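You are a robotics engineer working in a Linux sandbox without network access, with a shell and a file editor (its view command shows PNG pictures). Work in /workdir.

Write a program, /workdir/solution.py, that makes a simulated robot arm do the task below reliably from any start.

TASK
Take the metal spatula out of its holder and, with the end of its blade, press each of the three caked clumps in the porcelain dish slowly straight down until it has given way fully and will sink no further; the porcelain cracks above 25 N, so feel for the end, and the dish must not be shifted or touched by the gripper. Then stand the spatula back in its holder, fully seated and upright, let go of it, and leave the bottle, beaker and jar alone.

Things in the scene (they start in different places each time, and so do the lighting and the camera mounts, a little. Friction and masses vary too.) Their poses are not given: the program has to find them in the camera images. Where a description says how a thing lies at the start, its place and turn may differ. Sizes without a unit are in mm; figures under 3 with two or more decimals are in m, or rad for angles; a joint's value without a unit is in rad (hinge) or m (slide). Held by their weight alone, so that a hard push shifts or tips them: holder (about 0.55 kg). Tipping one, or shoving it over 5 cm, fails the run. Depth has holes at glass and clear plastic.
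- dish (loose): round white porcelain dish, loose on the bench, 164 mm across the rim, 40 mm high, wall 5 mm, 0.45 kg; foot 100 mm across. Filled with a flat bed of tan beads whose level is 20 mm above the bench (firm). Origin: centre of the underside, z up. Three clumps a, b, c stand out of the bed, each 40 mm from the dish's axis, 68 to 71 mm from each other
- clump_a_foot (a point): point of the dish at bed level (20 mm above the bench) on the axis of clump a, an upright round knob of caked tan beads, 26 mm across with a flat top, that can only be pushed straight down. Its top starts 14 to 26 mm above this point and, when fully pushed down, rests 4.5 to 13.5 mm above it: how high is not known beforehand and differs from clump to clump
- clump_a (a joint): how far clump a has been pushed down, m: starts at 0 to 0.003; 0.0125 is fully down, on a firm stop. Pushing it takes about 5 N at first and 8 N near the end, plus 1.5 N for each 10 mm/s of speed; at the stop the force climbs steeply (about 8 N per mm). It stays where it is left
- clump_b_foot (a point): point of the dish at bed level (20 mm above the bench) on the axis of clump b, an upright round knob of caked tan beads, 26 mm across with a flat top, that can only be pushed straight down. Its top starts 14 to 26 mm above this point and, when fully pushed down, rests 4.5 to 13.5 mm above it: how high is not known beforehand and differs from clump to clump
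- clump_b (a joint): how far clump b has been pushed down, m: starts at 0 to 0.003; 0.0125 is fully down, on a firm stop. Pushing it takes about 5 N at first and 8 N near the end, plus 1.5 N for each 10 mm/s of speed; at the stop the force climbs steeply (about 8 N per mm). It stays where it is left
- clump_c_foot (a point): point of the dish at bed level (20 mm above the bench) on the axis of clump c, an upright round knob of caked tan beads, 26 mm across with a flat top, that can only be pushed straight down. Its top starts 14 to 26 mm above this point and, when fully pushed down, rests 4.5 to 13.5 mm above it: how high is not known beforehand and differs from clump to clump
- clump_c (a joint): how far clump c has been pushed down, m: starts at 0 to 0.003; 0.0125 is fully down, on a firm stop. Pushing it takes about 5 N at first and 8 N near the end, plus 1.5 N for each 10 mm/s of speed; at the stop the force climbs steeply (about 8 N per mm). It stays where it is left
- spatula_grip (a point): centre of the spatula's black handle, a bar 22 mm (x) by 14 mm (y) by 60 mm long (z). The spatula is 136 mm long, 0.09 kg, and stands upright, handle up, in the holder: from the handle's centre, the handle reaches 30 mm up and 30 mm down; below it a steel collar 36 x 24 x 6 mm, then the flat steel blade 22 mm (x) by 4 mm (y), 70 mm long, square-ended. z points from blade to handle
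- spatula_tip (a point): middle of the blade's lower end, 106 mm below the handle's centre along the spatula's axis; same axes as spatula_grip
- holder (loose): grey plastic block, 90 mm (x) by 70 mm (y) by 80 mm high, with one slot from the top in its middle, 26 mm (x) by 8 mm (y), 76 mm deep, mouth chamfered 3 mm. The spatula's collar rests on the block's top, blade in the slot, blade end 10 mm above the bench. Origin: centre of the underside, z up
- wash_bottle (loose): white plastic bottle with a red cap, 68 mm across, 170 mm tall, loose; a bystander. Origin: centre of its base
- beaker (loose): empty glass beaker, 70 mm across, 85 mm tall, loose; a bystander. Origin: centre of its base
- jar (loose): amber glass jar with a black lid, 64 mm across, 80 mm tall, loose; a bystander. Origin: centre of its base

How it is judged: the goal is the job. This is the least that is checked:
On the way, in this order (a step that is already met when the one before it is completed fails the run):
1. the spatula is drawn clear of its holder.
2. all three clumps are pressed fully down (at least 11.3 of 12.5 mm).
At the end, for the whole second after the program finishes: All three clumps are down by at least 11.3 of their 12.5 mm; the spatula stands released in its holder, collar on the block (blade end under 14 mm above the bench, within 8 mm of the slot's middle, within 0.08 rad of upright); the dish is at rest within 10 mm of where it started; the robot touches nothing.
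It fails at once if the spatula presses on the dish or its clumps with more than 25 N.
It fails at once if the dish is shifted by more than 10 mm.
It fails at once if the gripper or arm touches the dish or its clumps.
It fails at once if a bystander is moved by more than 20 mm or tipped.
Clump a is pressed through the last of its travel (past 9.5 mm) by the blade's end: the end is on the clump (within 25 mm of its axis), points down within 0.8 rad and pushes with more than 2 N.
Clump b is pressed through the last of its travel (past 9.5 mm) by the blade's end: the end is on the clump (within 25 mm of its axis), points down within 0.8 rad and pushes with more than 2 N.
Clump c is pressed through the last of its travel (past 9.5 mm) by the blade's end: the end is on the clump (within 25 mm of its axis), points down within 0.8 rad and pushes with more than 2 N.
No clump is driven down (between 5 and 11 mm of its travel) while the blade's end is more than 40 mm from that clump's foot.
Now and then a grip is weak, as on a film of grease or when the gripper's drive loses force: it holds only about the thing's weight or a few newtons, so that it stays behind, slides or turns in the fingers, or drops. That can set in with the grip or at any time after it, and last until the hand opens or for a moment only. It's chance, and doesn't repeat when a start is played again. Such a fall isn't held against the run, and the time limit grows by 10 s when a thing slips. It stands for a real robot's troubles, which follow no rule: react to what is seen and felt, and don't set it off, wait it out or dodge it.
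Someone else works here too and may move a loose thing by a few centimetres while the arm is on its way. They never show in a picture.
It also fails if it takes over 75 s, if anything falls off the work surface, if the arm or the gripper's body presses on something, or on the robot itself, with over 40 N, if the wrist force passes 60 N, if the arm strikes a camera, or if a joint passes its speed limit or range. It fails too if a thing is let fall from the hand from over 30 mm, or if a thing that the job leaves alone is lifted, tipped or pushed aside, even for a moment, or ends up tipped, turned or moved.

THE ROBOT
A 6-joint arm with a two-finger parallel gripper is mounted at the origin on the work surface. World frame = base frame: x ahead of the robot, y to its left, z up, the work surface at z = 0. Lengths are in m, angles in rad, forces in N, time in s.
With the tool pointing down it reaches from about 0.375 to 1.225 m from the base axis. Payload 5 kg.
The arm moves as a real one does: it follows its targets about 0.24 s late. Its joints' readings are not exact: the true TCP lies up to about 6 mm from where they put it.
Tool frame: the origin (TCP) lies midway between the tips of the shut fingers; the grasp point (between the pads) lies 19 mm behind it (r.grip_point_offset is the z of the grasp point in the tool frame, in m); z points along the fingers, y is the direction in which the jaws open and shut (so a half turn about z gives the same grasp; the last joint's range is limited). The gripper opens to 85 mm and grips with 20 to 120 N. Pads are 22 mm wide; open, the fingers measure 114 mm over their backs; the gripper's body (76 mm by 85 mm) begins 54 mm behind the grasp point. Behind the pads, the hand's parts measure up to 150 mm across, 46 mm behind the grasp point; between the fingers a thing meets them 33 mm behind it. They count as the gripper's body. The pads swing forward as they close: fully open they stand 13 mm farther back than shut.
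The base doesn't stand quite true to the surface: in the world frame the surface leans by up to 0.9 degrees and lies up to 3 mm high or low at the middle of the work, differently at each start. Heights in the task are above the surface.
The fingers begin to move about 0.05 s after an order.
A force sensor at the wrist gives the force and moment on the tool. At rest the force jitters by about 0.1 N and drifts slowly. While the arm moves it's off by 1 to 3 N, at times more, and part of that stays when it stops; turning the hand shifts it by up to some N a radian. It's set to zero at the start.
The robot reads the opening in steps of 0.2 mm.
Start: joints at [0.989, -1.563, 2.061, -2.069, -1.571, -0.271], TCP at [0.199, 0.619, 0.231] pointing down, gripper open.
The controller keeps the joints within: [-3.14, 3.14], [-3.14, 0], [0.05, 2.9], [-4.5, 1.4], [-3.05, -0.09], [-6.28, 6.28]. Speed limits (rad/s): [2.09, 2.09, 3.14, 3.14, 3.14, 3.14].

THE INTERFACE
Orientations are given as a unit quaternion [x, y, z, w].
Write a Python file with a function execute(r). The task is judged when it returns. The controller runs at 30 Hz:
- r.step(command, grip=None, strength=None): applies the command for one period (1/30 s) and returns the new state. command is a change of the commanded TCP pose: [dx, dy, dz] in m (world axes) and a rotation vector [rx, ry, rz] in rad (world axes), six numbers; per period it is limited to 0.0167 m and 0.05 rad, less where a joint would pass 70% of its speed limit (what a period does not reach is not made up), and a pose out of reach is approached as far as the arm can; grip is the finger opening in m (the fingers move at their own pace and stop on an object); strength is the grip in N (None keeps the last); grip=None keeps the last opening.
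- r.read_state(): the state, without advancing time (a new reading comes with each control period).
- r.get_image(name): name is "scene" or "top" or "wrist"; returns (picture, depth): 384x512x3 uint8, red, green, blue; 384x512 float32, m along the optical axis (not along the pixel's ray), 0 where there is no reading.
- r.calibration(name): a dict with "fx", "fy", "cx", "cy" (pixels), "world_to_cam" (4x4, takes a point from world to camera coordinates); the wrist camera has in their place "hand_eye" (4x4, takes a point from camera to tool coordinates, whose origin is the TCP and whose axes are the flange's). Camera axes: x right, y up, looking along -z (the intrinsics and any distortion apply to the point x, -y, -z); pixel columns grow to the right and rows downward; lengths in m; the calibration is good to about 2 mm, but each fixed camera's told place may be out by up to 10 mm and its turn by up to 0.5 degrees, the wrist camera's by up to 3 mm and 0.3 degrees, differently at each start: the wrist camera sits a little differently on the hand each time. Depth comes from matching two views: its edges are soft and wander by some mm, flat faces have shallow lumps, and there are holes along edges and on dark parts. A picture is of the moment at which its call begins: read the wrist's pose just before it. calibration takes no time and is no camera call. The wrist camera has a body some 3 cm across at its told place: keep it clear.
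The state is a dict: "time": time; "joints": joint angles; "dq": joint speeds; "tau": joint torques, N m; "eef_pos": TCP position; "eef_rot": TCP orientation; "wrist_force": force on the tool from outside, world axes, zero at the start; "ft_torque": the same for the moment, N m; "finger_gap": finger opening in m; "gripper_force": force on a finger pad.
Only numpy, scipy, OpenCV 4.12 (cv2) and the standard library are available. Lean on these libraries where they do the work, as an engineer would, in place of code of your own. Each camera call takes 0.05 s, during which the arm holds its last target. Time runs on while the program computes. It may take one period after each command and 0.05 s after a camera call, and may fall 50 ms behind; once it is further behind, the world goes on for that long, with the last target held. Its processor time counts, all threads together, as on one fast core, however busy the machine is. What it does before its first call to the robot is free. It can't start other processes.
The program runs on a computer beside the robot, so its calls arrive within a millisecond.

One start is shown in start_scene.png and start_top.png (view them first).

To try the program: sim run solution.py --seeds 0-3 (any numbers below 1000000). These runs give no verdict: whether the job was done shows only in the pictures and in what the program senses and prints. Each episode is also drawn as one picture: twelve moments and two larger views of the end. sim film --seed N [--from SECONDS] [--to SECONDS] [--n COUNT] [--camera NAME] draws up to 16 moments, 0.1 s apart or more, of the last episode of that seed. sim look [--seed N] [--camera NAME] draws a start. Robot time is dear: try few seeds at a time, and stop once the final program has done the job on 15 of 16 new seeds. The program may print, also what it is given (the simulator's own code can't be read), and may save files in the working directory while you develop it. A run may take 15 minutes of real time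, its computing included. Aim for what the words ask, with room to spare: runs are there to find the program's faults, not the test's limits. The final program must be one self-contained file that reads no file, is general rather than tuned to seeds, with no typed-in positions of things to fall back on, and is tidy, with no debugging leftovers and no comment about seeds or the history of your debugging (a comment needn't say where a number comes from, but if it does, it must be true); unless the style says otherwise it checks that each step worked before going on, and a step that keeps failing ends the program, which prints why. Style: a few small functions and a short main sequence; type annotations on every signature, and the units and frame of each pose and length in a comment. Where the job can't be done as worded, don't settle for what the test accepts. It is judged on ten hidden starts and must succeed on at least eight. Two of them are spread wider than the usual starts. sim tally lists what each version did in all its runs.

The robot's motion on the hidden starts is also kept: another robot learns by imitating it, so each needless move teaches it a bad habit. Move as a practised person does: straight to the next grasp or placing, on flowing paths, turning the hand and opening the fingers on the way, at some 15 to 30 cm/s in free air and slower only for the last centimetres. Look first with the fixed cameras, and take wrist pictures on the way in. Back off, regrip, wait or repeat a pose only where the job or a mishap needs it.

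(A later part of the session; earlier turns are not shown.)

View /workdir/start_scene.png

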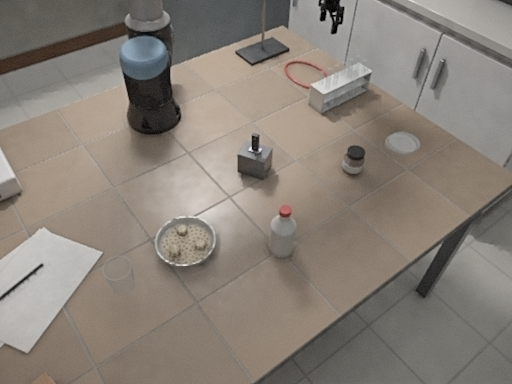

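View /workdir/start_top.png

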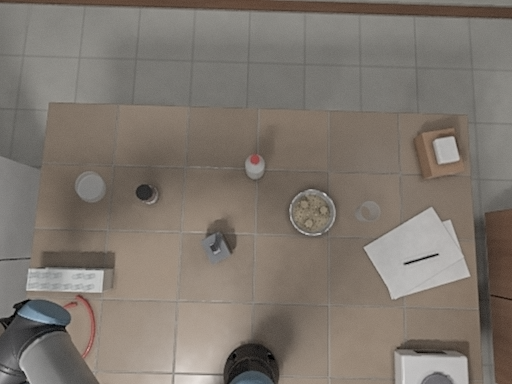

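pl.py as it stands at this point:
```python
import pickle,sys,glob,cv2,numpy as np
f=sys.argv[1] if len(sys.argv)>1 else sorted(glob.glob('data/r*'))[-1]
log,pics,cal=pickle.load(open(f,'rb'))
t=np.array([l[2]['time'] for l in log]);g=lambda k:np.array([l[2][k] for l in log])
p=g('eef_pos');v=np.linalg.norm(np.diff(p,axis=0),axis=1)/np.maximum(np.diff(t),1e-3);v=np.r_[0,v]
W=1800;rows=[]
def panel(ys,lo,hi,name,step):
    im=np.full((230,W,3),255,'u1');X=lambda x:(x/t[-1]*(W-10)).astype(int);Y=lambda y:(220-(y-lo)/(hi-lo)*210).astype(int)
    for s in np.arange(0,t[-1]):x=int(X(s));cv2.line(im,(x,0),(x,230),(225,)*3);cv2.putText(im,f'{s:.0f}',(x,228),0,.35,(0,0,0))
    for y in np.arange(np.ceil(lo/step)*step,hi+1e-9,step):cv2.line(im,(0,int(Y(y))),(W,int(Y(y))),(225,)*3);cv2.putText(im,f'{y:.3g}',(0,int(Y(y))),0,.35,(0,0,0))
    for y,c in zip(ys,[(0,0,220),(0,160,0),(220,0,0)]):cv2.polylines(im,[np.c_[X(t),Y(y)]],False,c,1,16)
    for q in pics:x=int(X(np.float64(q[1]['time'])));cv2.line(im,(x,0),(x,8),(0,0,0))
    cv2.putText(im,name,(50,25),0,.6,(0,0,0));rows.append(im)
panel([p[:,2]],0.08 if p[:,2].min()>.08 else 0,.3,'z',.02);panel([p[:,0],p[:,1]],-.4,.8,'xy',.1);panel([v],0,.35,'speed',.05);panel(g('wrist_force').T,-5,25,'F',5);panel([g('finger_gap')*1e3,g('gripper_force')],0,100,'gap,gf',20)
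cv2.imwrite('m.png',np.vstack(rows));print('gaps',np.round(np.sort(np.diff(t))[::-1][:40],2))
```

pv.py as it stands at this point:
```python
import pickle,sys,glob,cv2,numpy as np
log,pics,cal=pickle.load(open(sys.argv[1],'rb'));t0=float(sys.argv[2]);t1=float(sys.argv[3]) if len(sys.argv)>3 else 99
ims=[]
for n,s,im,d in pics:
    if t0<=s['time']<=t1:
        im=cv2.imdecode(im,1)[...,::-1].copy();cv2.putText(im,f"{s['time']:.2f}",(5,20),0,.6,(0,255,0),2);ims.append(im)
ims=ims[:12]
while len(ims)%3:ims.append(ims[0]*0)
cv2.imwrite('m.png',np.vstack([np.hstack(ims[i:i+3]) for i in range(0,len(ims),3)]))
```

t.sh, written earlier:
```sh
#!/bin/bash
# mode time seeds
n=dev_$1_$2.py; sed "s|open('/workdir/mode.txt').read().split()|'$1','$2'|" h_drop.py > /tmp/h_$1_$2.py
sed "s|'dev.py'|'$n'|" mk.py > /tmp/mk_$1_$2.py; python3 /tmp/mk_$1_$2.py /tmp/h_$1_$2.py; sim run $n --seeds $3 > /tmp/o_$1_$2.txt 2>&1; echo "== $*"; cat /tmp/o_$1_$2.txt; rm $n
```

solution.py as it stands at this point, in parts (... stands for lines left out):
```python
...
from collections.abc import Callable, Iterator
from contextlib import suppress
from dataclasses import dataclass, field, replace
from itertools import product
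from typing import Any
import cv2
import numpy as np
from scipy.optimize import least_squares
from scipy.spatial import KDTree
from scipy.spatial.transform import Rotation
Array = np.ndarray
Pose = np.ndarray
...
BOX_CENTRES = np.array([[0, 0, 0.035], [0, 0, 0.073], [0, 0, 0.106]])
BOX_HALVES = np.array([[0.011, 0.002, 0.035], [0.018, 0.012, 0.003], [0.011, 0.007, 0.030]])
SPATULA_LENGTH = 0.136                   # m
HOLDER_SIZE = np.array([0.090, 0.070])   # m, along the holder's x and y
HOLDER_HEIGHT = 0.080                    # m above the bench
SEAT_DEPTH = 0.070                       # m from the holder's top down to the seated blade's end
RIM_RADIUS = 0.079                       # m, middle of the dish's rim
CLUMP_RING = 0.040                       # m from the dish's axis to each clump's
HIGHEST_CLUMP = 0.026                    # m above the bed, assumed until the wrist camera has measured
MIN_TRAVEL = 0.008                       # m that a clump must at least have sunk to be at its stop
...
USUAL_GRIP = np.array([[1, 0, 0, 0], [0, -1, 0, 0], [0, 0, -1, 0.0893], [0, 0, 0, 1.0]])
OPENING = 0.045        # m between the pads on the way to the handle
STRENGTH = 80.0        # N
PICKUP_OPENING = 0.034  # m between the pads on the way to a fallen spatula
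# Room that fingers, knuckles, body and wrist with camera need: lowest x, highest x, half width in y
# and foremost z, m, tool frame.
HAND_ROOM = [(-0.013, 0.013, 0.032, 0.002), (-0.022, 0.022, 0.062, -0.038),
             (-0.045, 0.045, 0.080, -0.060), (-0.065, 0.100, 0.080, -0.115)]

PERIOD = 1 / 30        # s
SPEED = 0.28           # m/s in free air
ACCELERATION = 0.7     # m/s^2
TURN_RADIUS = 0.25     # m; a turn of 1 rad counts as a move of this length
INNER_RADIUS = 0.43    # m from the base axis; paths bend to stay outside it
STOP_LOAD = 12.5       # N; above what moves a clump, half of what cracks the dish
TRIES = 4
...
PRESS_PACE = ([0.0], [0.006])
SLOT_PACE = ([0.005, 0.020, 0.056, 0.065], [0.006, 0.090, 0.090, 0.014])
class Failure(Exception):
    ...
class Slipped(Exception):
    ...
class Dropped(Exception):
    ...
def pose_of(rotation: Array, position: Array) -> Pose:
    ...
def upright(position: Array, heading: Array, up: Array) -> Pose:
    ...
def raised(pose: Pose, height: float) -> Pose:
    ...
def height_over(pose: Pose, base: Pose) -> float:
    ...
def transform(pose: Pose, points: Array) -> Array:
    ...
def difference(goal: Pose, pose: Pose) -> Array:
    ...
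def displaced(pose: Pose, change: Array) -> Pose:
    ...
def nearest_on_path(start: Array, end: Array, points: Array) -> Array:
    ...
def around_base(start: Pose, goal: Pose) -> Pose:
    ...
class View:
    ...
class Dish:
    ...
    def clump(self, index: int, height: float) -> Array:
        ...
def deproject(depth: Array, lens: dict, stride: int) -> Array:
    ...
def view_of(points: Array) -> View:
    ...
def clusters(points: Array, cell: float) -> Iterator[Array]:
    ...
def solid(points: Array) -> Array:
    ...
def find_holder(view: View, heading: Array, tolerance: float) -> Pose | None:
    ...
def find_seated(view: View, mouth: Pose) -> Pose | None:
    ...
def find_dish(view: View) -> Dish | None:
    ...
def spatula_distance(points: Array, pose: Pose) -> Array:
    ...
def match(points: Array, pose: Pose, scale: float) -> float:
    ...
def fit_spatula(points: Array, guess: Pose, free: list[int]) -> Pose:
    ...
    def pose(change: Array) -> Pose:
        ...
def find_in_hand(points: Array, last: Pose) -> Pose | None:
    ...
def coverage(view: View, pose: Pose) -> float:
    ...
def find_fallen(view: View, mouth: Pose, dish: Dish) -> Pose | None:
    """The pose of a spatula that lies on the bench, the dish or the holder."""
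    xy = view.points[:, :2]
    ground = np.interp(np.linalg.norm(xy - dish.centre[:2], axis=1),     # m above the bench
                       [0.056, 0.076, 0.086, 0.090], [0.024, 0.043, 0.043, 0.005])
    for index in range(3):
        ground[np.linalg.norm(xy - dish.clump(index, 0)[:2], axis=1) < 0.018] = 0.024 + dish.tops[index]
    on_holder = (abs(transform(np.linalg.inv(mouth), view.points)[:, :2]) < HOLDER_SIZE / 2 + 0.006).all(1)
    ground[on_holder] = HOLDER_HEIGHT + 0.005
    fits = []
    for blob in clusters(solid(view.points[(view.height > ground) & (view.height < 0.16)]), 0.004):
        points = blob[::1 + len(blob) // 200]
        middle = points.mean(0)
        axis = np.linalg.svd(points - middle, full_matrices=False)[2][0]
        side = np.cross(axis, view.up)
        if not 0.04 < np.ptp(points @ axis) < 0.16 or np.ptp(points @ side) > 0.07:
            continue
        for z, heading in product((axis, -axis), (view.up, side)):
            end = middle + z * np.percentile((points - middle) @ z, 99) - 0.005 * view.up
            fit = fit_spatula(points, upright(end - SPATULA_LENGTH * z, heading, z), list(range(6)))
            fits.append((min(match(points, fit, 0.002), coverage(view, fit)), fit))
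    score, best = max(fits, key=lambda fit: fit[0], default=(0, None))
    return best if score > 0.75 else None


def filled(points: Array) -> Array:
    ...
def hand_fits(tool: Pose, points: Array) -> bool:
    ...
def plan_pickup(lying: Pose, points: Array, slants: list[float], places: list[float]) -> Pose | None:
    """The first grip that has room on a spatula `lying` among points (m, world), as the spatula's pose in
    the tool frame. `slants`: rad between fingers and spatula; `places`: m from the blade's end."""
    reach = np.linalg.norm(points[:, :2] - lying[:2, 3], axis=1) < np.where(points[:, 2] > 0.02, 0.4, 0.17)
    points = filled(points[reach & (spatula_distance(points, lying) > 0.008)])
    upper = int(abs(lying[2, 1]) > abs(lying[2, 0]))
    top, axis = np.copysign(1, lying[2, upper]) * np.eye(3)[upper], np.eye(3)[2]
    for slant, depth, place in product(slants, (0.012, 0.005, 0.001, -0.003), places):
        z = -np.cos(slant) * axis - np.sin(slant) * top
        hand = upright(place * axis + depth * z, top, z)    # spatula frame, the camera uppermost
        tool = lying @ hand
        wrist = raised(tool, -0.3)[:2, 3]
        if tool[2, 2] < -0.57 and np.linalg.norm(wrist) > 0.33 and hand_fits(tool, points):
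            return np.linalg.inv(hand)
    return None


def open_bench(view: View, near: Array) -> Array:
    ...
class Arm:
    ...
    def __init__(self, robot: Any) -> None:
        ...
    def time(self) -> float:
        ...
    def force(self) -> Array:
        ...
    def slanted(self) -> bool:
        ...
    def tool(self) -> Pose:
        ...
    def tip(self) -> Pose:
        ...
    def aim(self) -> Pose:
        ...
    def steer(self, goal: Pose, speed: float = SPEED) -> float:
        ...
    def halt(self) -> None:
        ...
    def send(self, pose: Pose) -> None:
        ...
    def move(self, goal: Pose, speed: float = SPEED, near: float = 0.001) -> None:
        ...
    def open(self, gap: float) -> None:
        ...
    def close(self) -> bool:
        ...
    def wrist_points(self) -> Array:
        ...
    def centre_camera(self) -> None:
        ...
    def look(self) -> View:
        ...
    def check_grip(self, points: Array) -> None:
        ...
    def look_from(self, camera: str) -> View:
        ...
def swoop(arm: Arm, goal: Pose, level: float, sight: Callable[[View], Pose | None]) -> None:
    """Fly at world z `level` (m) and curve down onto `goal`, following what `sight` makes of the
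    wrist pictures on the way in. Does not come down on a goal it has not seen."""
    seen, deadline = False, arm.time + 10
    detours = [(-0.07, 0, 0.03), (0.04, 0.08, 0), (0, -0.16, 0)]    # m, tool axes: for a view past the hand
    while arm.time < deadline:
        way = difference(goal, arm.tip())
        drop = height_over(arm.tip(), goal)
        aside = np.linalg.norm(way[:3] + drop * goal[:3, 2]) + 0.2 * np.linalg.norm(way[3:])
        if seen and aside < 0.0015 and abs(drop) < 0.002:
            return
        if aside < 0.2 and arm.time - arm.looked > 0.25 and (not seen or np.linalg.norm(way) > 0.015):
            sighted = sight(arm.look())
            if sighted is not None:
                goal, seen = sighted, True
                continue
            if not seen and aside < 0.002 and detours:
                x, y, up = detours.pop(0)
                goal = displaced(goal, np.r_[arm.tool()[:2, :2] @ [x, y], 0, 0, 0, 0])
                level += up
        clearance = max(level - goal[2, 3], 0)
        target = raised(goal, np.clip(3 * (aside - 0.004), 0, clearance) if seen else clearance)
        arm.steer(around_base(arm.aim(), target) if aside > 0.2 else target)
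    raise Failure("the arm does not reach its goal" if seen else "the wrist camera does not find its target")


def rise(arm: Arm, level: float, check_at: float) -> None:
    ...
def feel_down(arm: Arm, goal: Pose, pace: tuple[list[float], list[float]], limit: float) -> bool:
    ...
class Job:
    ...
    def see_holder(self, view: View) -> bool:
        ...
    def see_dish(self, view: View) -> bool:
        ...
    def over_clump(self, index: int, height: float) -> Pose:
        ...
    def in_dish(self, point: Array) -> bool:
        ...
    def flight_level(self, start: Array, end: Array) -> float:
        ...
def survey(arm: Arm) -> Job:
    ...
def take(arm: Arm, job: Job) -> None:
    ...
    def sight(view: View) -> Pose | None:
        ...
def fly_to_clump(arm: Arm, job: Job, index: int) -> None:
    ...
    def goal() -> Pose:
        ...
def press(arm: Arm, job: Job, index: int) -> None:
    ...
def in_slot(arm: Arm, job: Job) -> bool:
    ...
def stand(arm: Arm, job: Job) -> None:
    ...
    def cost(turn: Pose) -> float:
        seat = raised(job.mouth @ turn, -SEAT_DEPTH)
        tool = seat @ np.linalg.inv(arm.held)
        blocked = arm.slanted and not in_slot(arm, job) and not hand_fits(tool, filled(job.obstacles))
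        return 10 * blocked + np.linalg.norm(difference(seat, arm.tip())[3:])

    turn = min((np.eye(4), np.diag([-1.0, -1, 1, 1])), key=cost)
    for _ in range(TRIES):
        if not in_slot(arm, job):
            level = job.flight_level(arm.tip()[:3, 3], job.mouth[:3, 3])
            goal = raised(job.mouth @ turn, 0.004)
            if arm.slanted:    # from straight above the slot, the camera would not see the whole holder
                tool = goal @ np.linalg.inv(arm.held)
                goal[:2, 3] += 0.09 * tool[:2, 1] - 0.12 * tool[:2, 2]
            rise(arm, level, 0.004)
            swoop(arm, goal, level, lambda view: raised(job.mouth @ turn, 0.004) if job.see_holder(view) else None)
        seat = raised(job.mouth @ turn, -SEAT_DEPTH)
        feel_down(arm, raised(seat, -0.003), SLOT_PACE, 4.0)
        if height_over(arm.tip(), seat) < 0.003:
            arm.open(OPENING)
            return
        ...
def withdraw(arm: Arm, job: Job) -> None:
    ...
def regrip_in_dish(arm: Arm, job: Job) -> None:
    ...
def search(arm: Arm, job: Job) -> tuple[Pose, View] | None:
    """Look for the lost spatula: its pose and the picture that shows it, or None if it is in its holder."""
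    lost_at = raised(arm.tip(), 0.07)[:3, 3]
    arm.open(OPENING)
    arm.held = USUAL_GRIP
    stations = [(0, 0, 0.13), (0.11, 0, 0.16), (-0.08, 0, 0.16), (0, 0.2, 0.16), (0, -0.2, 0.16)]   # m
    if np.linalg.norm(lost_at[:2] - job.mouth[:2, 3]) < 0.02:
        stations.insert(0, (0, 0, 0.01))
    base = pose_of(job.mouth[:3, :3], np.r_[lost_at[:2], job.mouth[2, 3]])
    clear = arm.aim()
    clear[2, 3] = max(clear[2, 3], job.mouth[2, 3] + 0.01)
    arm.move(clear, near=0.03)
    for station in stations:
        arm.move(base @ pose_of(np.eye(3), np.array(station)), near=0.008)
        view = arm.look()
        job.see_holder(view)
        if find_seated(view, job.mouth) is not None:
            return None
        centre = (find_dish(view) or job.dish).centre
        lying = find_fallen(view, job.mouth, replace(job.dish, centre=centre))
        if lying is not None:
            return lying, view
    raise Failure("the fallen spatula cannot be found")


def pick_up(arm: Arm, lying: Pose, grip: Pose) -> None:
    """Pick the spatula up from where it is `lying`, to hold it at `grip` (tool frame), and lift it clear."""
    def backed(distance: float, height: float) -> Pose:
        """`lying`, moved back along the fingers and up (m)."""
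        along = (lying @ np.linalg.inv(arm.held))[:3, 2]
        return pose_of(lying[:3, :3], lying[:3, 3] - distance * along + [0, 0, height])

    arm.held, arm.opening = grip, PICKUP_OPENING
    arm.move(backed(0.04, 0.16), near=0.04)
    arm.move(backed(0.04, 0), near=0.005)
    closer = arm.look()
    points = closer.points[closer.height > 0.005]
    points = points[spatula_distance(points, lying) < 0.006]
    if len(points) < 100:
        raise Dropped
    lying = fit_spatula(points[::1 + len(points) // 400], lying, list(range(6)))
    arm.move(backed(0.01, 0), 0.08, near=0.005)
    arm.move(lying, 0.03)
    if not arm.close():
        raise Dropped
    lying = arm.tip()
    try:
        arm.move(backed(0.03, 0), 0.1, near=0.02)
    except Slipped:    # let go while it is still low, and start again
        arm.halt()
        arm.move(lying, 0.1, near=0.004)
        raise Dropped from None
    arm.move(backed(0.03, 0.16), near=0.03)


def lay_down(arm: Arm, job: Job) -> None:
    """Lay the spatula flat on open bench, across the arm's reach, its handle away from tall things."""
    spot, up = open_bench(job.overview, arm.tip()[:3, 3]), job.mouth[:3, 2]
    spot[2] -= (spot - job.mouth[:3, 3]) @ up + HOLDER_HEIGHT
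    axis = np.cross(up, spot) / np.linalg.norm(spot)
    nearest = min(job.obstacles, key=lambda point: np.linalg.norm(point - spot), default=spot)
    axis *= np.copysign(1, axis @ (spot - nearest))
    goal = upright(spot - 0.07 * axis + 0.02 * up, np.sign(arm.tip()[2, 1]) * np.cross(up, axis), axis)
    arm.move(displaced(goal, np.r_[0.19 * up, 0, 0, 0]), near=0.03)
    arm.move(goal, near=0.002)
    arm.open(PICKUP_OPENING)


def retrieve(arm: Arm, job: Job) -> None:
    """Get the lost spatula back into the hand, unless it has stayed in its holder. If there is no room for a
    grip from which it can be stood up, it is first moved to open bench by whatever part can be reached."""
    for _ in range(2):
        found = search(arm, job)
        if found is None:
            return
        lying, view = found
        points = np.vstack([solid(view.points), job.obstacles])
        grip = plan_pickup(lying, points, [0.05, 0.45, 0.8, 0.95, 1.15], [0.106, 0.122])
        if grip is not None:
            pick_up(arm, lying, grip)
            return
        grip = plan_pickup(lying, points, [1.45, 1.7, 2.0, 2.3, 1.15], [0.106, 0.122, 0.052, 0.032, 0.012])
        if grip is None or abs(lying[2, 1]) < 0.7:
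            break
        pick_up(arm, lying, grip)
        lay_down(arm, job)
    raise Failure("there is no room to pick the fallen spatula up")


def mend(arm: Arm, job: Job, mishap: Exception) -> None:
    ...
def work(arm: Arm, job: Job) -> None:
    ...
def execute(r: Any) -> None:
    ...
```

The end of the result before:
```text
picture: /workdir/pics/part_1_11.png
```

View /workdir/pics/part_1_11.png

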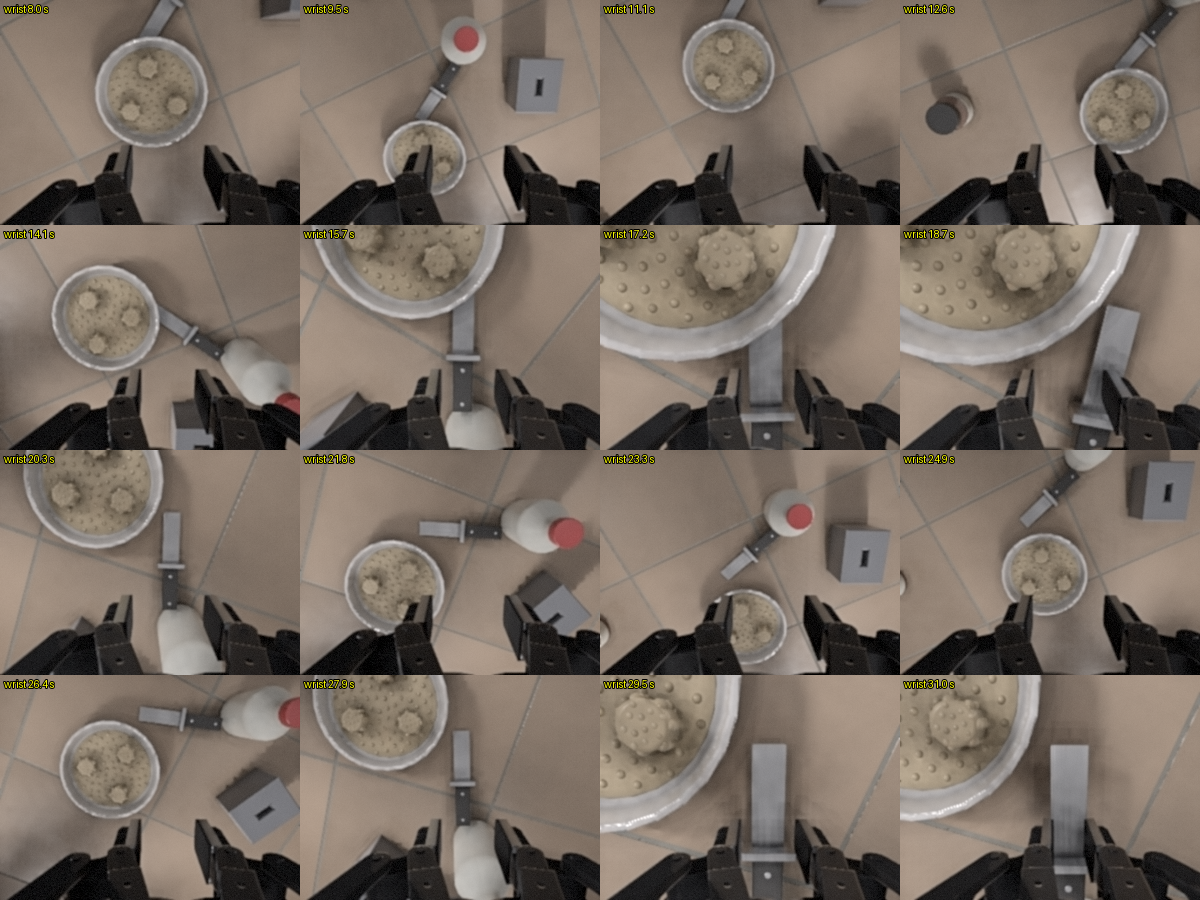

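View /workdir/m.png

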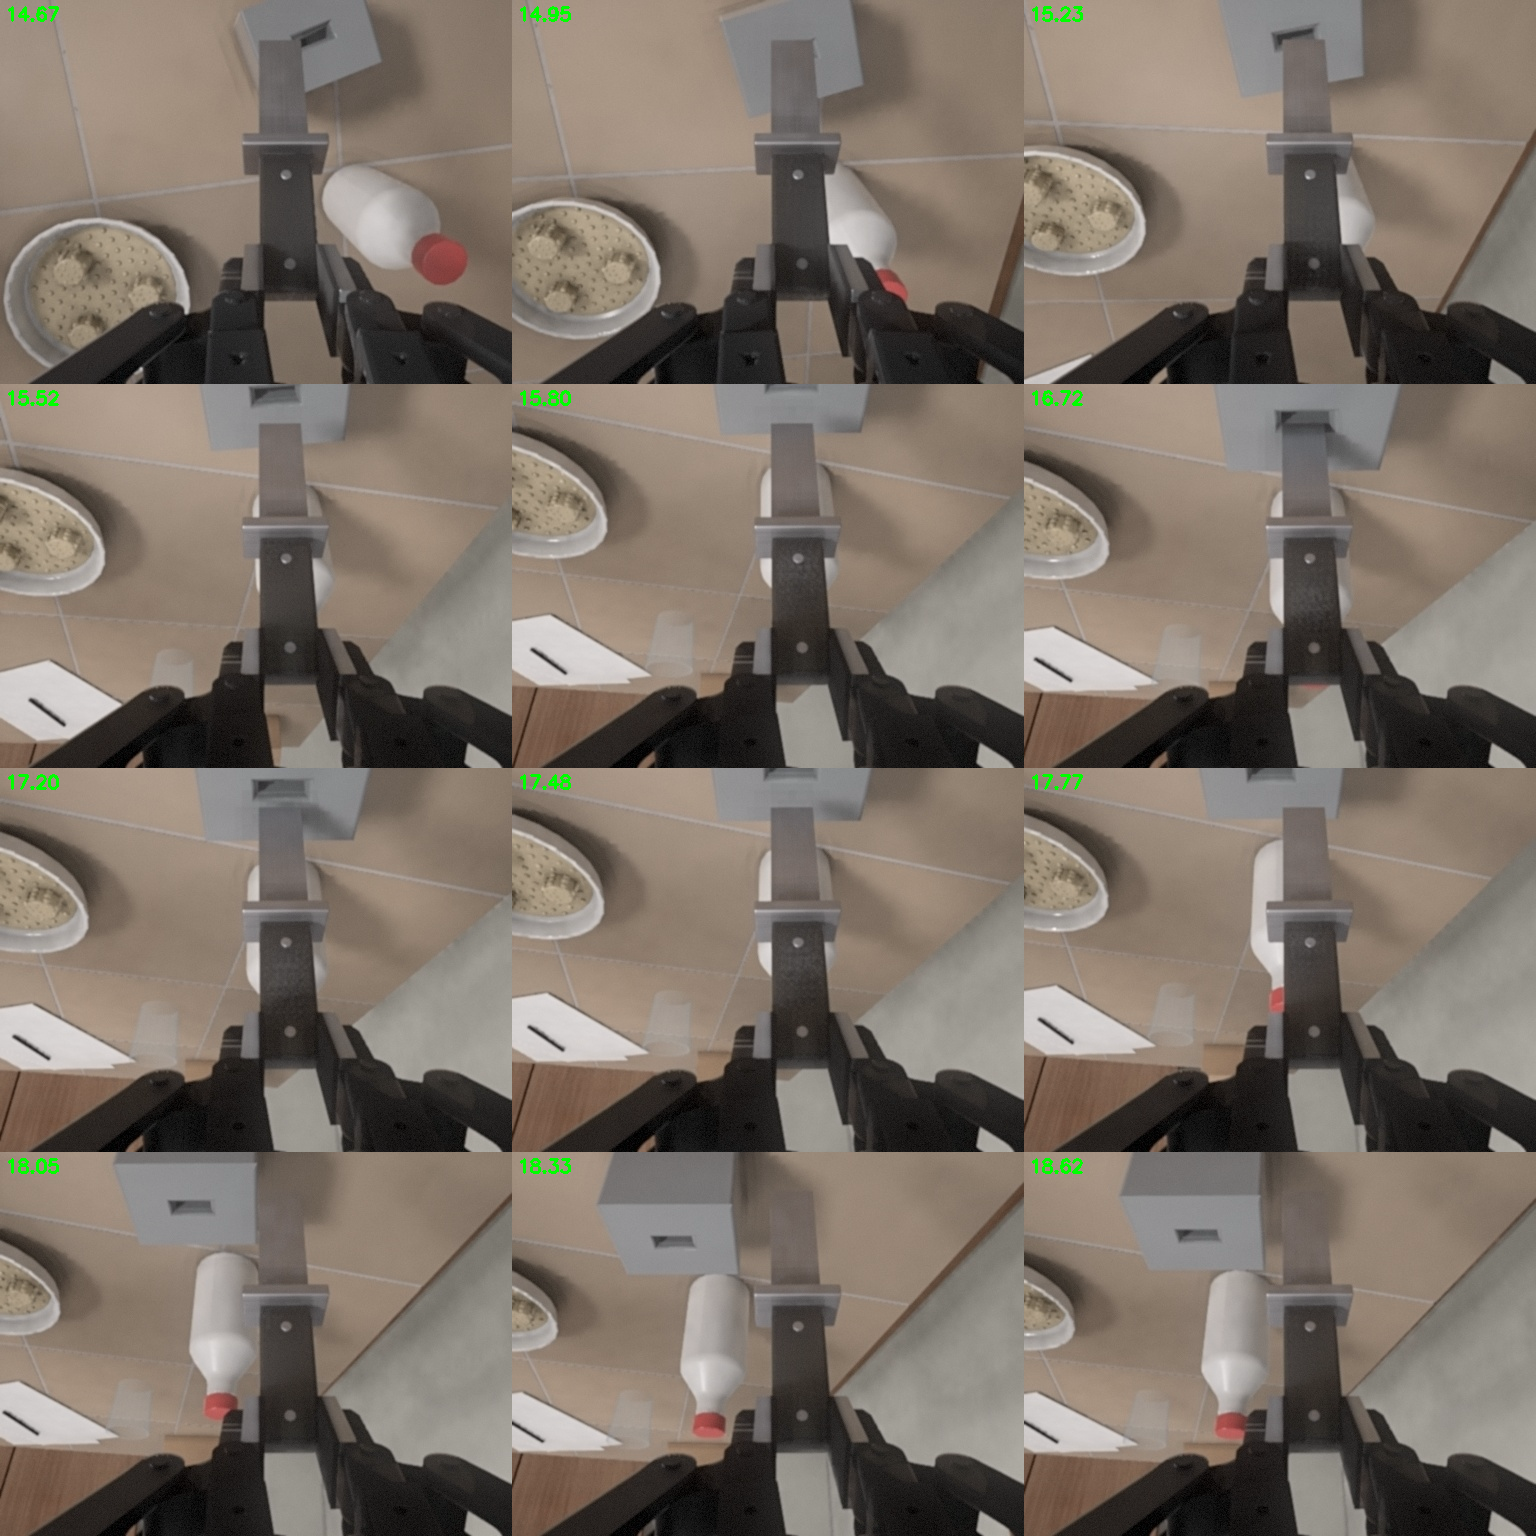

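```bash
cd /workdir; python3 - <<'E'
s=open('solution.py').read()
def rep(a,b):
    global s
    assert s.count(a)==1,(s.count(a),a)
    s=s.replace(a,b)
rep('''    fits = []
    for blob in clusters(solid(view.points[(view.height > ground) & (view.height < 0.16)]), 0.004):
''','''    loose = solid(view.points[view.height > ground])
    tall = solid(view.points[(view.height > 0.11) & (view.height < 0.18)])
    fits = []
    for blob in clusters(loose[KDTree(tall[:, :2]).query(loose[:, :2])[0] > 0.006], 0.004):
''')
rep("(0.012, 0.005, 0.001, -0.003), places","(0.012, 0.007, 0.004, 0.001, -0.003), places")
rep('''            if arm.slanted:    # from straight above the slot, the camera would not see the whole holder
                tool = goal @ np.linalg.inv(arm.held)
                goal[:2, 3] += 0.09 * tool[:2, 1] - 0.12 * tool[:2, 2]
            rise(arm, level, 0.004)
''','''            rise(arm, level, 0.004)
            if arm.slanted:    # from straight above the slot, the camera would not see the whole holder
                tool = goal @ np.linalg.inv(arm.held)
                goal[:2, 3] += 0.07 * tool[:2, 1] - 0.12 * tool[:2, 2]
                level = max(level, job.flight_level(arm.tip()[:3, 3], goal[:3, 3]))
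                arm.move(raised(goal, level - goal[2, 3]), near=0.015)
''')
rep("base = pose_of(job.mouth[:3, :3], np.r_[lost_at[:2], job.mouth[2, 3]])","base = upright(np.r_[lost_at[:2], job.mouth[2, 3]], arm.tool()[:3, 0], job.mouth[:3, 2])")
open('solution.py','w').write(s)
E
OMP_NUM_THREADS=1 python3 off3.py data/r1799219892067405270.pk 8 data/r1799218936904599231.pk 7.5 data/r1799219314909199647.pk 7.5| grep -v "cand"
./t.sh drop 1.5 11 & sleep 1; ./t.sh drop 17.6 23; wait
```

```text
8.5333 [0.527 0.093 0.019] [0.52  0.099 0.023]
  -> (array([0.599, 0.073, 0.001]), array([ 0.517, -0.841,  0.158]), array([0.016, 0.987])) 0.22458052100000003
  spot [0.652 0.243 0.001] holder [ 0.584 -0.147]
  plan None 0.317120858
  plan (np.float64(83.07888029396936), array([ 0.   , -0.004,  0.052])) 0.25646085800000007
7.7667 [ 0.469 -0.093  0.028] [ 0.466 -0.077  0.021]
  -> (array([ 0.567, -0.028,  0.054]), array([-0.899, -0.408, -0.161]), array([ 0.04 , -0.986])) 0.12074678100000025
  spot [ 0.652 -0.159  0.004] holder [0.674 0.117]
  plan None 0.15467195499999997
  plan (np.float64(83.07888029396936), array([-0.   ,  0.012,  0.011])) 0.23850434999999992
7.85 [ 0.535 -0.239  0.028] [ 0.523 -0.217  0.02 ]
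  -> (array([0.552, 0.032, 0.007]), array([ 0.331, -0.932,  0.148]), array([-0.005,  0.989])) 0.18859292900000035
  spot [0.553 0.032 0.004] holder [0.602 0.244]
  plan (np.float64(45.836623610465864), array([ 0.   , -0.005,  0.101])) 0.27564471200000007
  plan (np.float64(83.07888029396936), array([ 0.   , -0.012,  0.105])) 0.24695481099999972
== drop 17.6 23
seed 23: ran (25.87 s)
  peaks (forces smoothed over 0.04 s; joint_speed as a share of its limit): {'wrist_N': 14.65, 'joint_speed': 0.26}
  printed:
    clump 2: stop felt 12.5 mm down, 3.4 mm above the bed
    clump 1: stop felt 12.8 mm down, 8.8 mm above the bed
    clump 0: stop felt 14.2 mm down, 0.9 mm above the bed
    23.1 s: spatula slipped
    23.5 s: spatula dropped
    done after 24.5 s
    data/r1799220503316788880.pk
seed 23 drawn, picture: /workdir/pics/film_30_23.png
1 run
== drop 1.5 11
seed 11: ran (48.37 s, 0.3 s of it while the program computed)
  peaks (forces smoothed over 0.04 s; joint_speed as a share of its limit): {'wrist_N': 10.13, 'joint_speed': 0.4}
  printed:
    7.0 s: spatula slipped
    7.1 s: spatula dropped
    27.3 s: spatula dropped
    stopped after 47.1 s: the wrist camera does not find its target
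    data/r1799220589500826923.pk
seed 11 drawn, picture: /workdir/pics/film_29_11.png
1 run
```

```bash
cd /workdir; python3 pl.py data/r1799220589500826923.pk >/dev/null; cp m.png m2.png; python3 pv.py data/r1799220589500826923.pk 8
```

View /workdir/m2.png

View /workdir/m.png

View /workdir/pics/film_29_11.png

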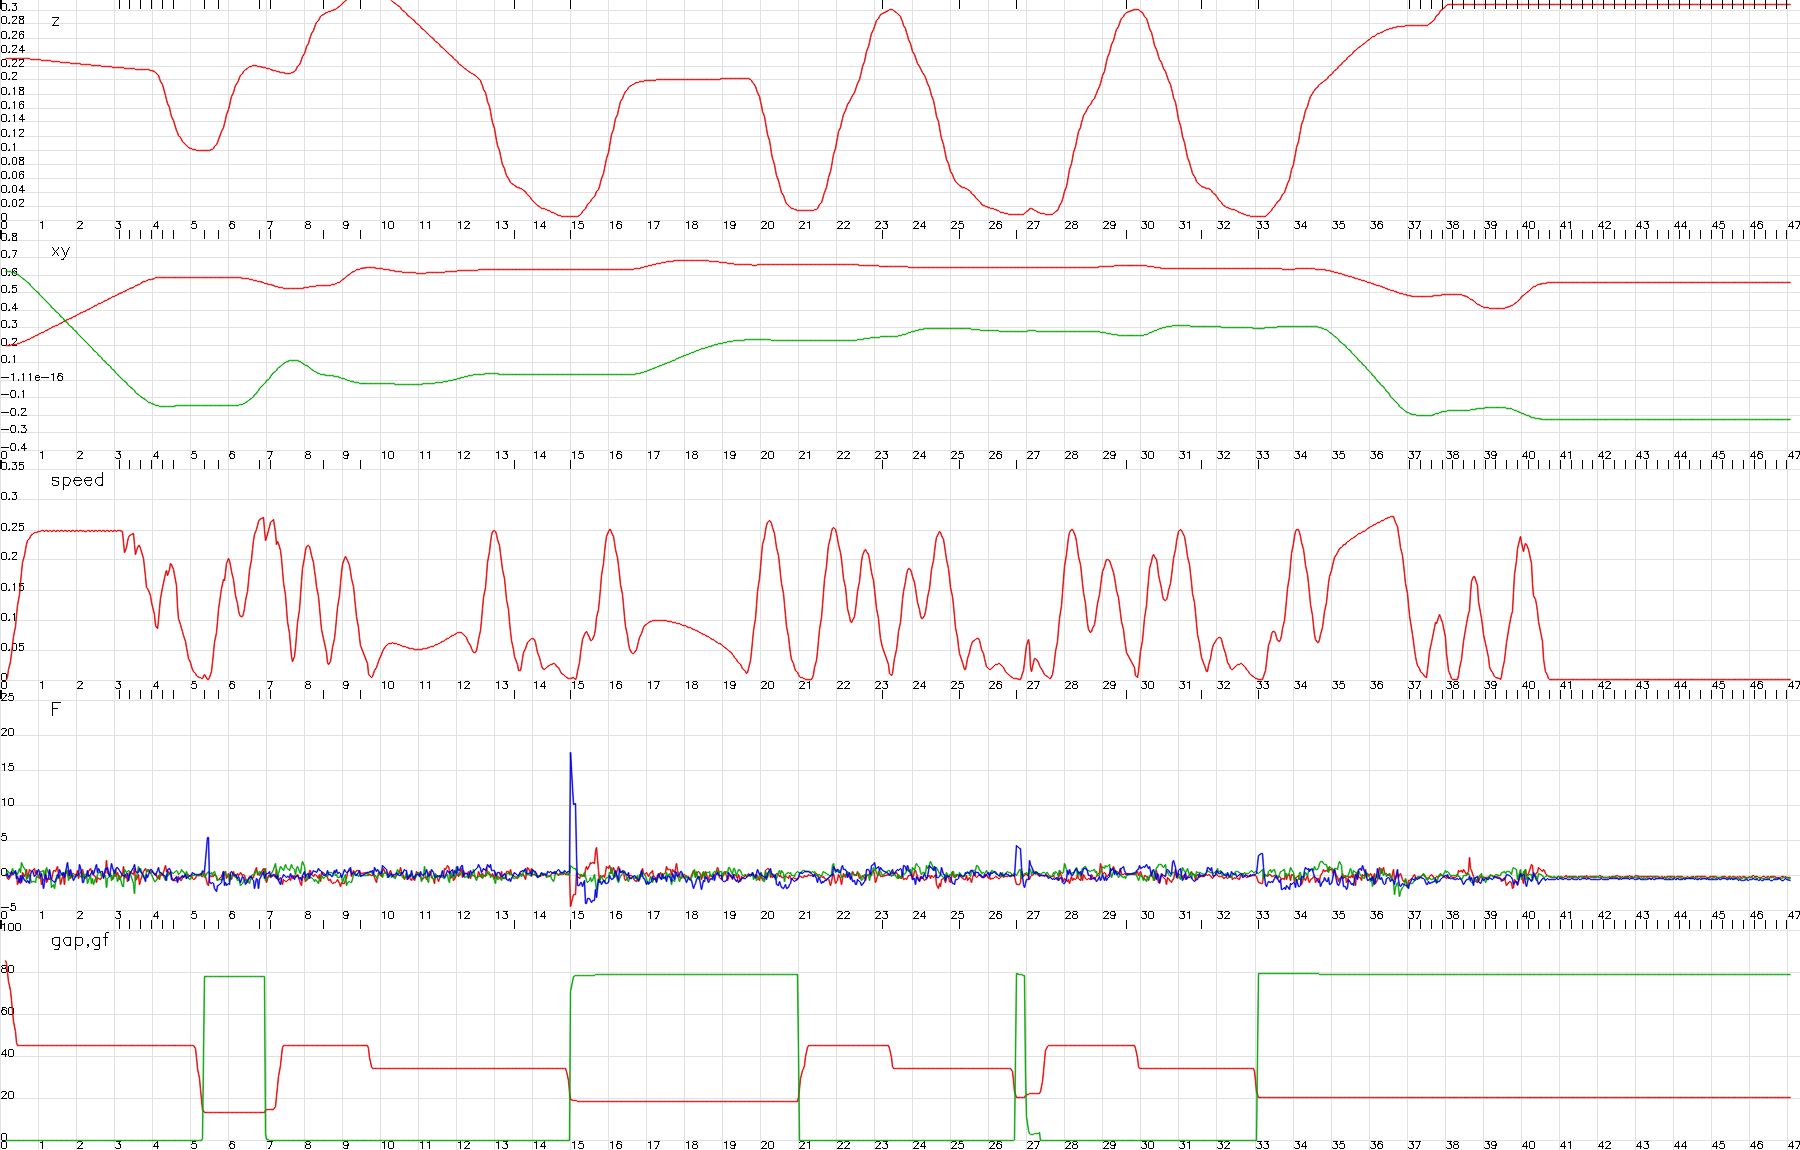

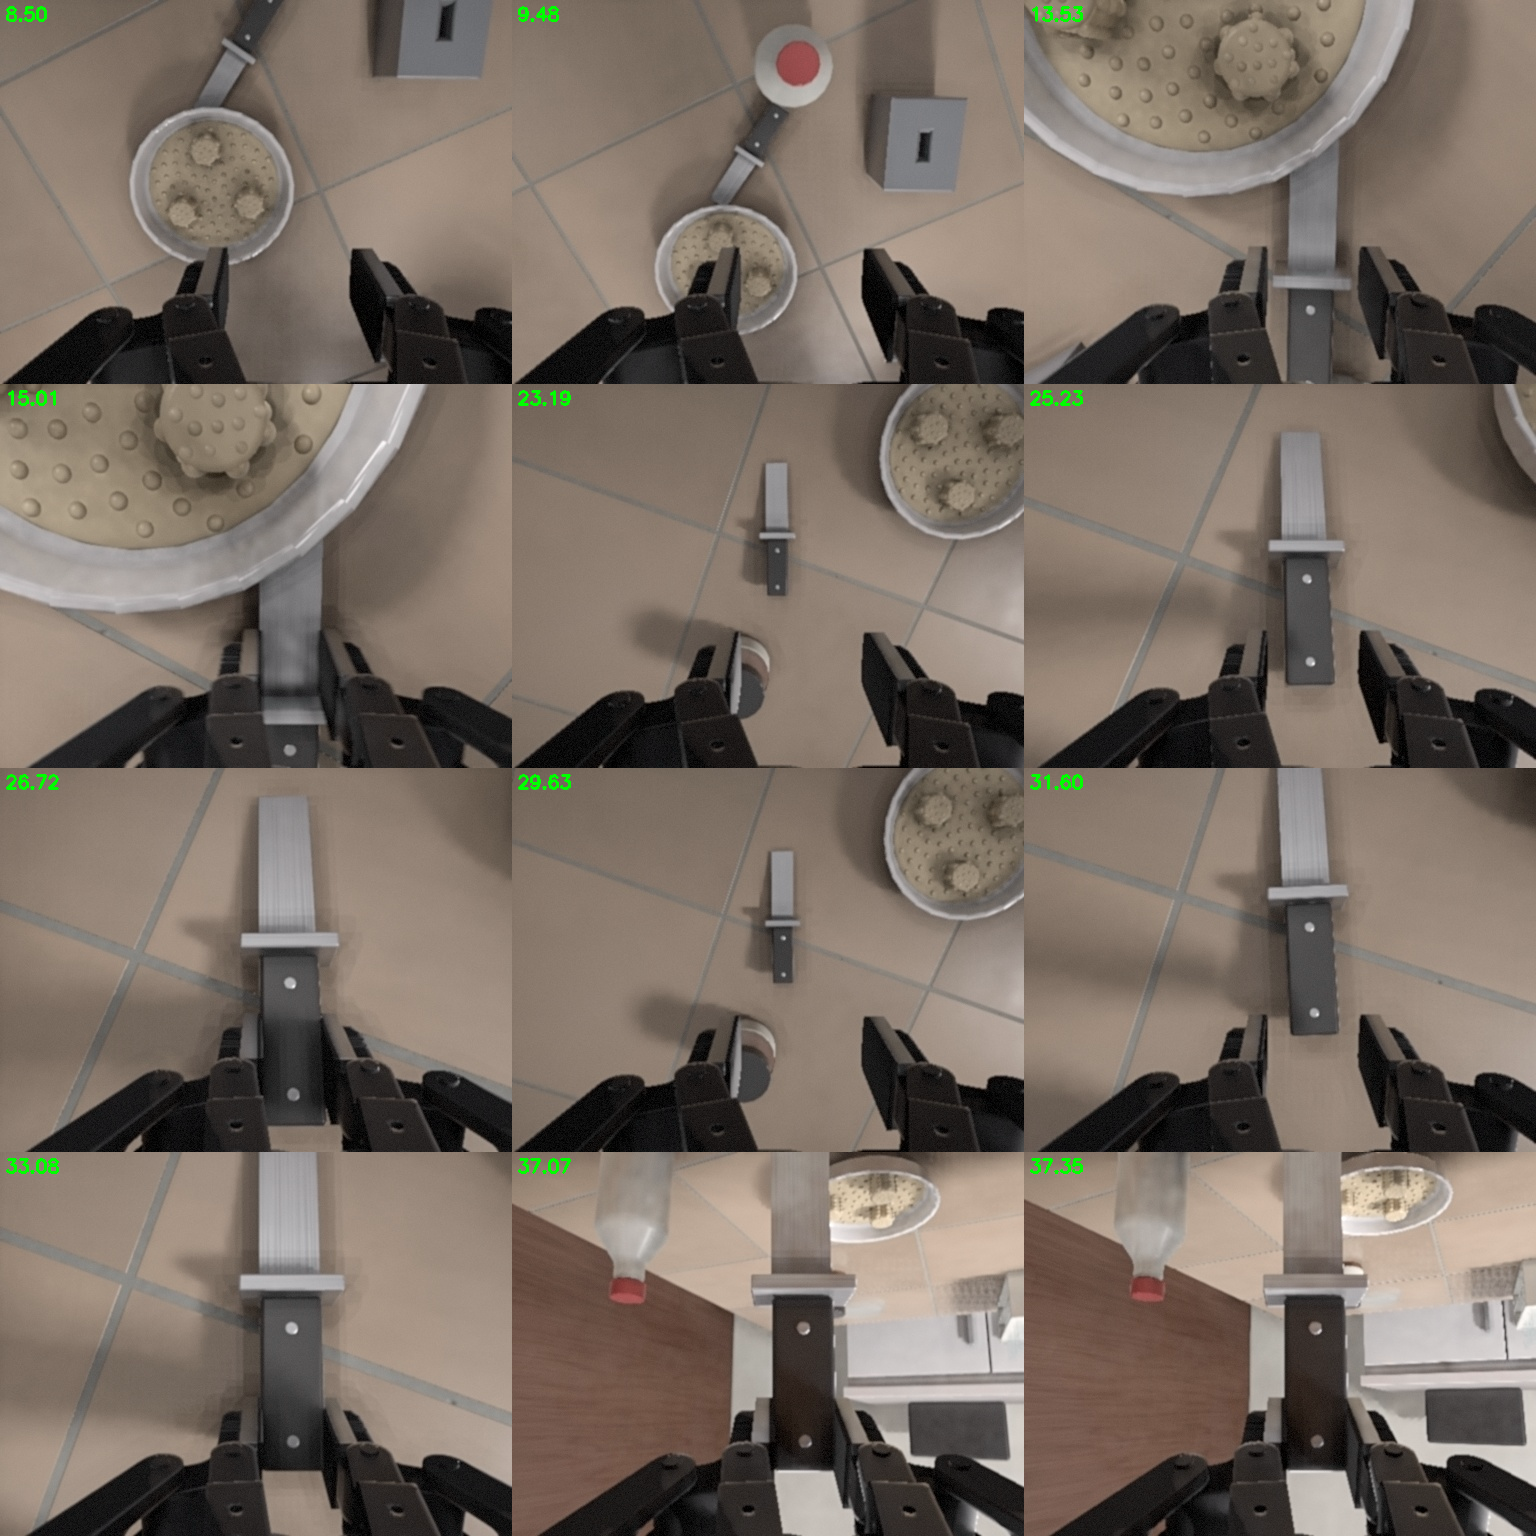

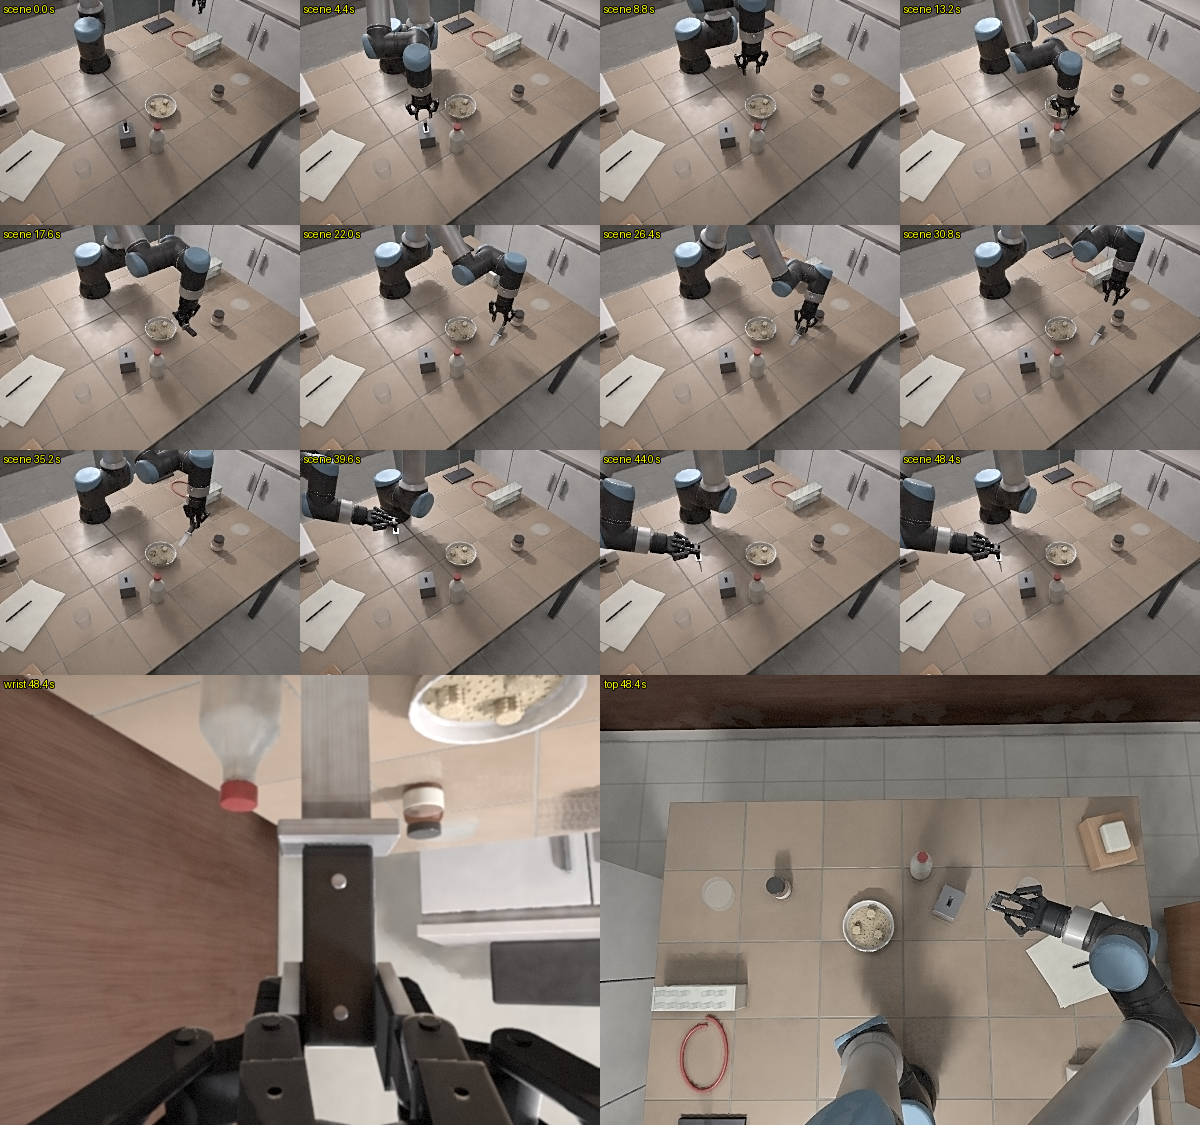

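```bash
cd /workdir; python3 - <<'E'
s=open('solution.py').read()
def rep(a,b):
    global s
    assert s.count(a)==1,(s.count(a),a)
    s=s.replace(a,b)
def between(a,b,new):
    global s
    i=s.index(a);j=s.index(b,i);s=s[:i]+new+s[j:]
rep('''                level = max(level, job.flight_level(arm.tip()[:3, 3], goal[:3, 3]))
                arm.move(raised(goal, level - goal[2, 3]), near=0.015)
''','''                arm.move(raised(goal, job.flight_level(arm.tip()[:3, 3], goal[:3, 3]) - goal[2, 3]), near=0.015)
                level = job.flight_level(goal[:3, 3], job.mouth[:3, 3])
''')
rep("if not seen and aside < 0.002 and detours:","if not seen and aside < 0.002 and abs(arm.tip()[2, 3] - level) < 0.005 and detours:")
between("def lay_down","    arm.move(displaced(goal, np.r_[0.19",'''def lay_down(arm: Arm, job: Job) -> None:
    """Lay the spatula flat on open bench, turned as little as leaves room for a proper grip."""
    start, up = arm.tip(), job.mouth[:3, 2]
    spot = open_bench(job.overview, start[:3, 3])
    spot = spot - up * ((spot - job.mouth[:3, 3]) @ up + HOLDER_HEIGHT - 0.02)
    things = job.overview.points[job.overview.height > 0.025]
    for angle in np.radians([0, 45, -45, 90, -90, 135, -135, 180]):
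        axis = upright(spot, Rotation.from_rotvec(angle * up).apply(start[:3, 2]), up)[:3, 0]
        goal = upright(spot - 0.07 * axis, np.sign(start[2, 1]) * np.cross(up, axis), axis)
        if plan_pickup(raised(goal, 0.02), things, [0.7], [0.106]) is not None:
            break
''')
rep("plan_pickup(lying, points, [0.05, 0.45, 0.8, 0.95, 1.15], [0.106, 0.122])","plan_pickup(lying, points, *STANDING_GRIPS)")
rep("plan_pickup(lying, points, [1.45, 1.7, 2.0, 2.3, 1.15], [0.106, 0.122, 0.052, 0.032, 0.012])","plan_pickup(lying, points, *MOVING_GRIPS)")
rep('''PERIOD = 1 / 30''','''# Grips on a fallen spatula: slants between it and the fingers (rad), and places along it (m from the
# blade's end). With the first it can be stood in the holder; with the second only moved.
STANDING_GRIPS = ([0.05, 0.45, 0.8, 0.95], [0.106, 0.122])
MOVING_GRIPS = ([1.45, 1.15, 1.7, 2.0, 2.3], [0.106, 0.122, 0.052, 0.032, 0.012])

PERIOD = 1 / 30''')
rep('''    def backed(distance: float, height: float) -> Pose:
        """`lying`, moved back along the fingers and up (m)."""''','''    def backed(distance: float, height: float) -> Pose:
        """`lying`, moved back along the fingers by `distance` and up by `height` (m)."""''')
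rep('''        arm.move(backed(0.03, 0), 0.1, near=0.02)
''','''        arm.move(backed(0.03, 0), 0.1, near=0.015)
''')
open('solution.py','w').write(s)
E
./t.sh drop 1.5 11 & sleep 1; ./t.sh drop 16.3 24; wait
```

```text
== drop 16.3 24
seed 24: ran (38.1 s, 0.1 s of it while the program computed)
  peaks (forces smoothed over 0.04 s; joint_speed as a share of its limit): {'wrist_N': 14.5, 'joint_speed': 0.45}
  printed:
    clump 1: stop felt 12.4 mm down, 8.6 mm above the bed
    clump 2: stop felt 13.6 mm down, 8.5 mm above the bed
    clump 0: stop felt 14.2 mm down, 2.9 mm above the bed
    20.6 s: spatula slipped
    21.1 s: spatula dropped
    done after 36.8 s
    data/r1799220761359388978.pk
seed 24 drawn, picture: /workdir/pics/film_32_24.png
1 run
== drop 1.5 11
seed 11: ran (60.91 s, 0.23 s of it while the program computed)
  peaks (forces smoothed over 0.04 s; joint_speed as a share of its limit): {'wrist_N': 14.53, 'joint_speed': 0.33}
  printed:
    7.0 s: spatula slipped
    7.1 s: spatula dropped
    clump 1: stop felt 13.9 mm down, 3.5 mm above the bed
    clump 2: stop felt 13.9 mm down, 8.6 mm above the bed
    clump 0: stop felt 13.7 mm down, 6.6 mm above the bed
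    done after 59.6 s
    data/r1799220850937256331.pk
seed 11 drawn, picture: /workdir/pics/film_31_11.png
1 run
```

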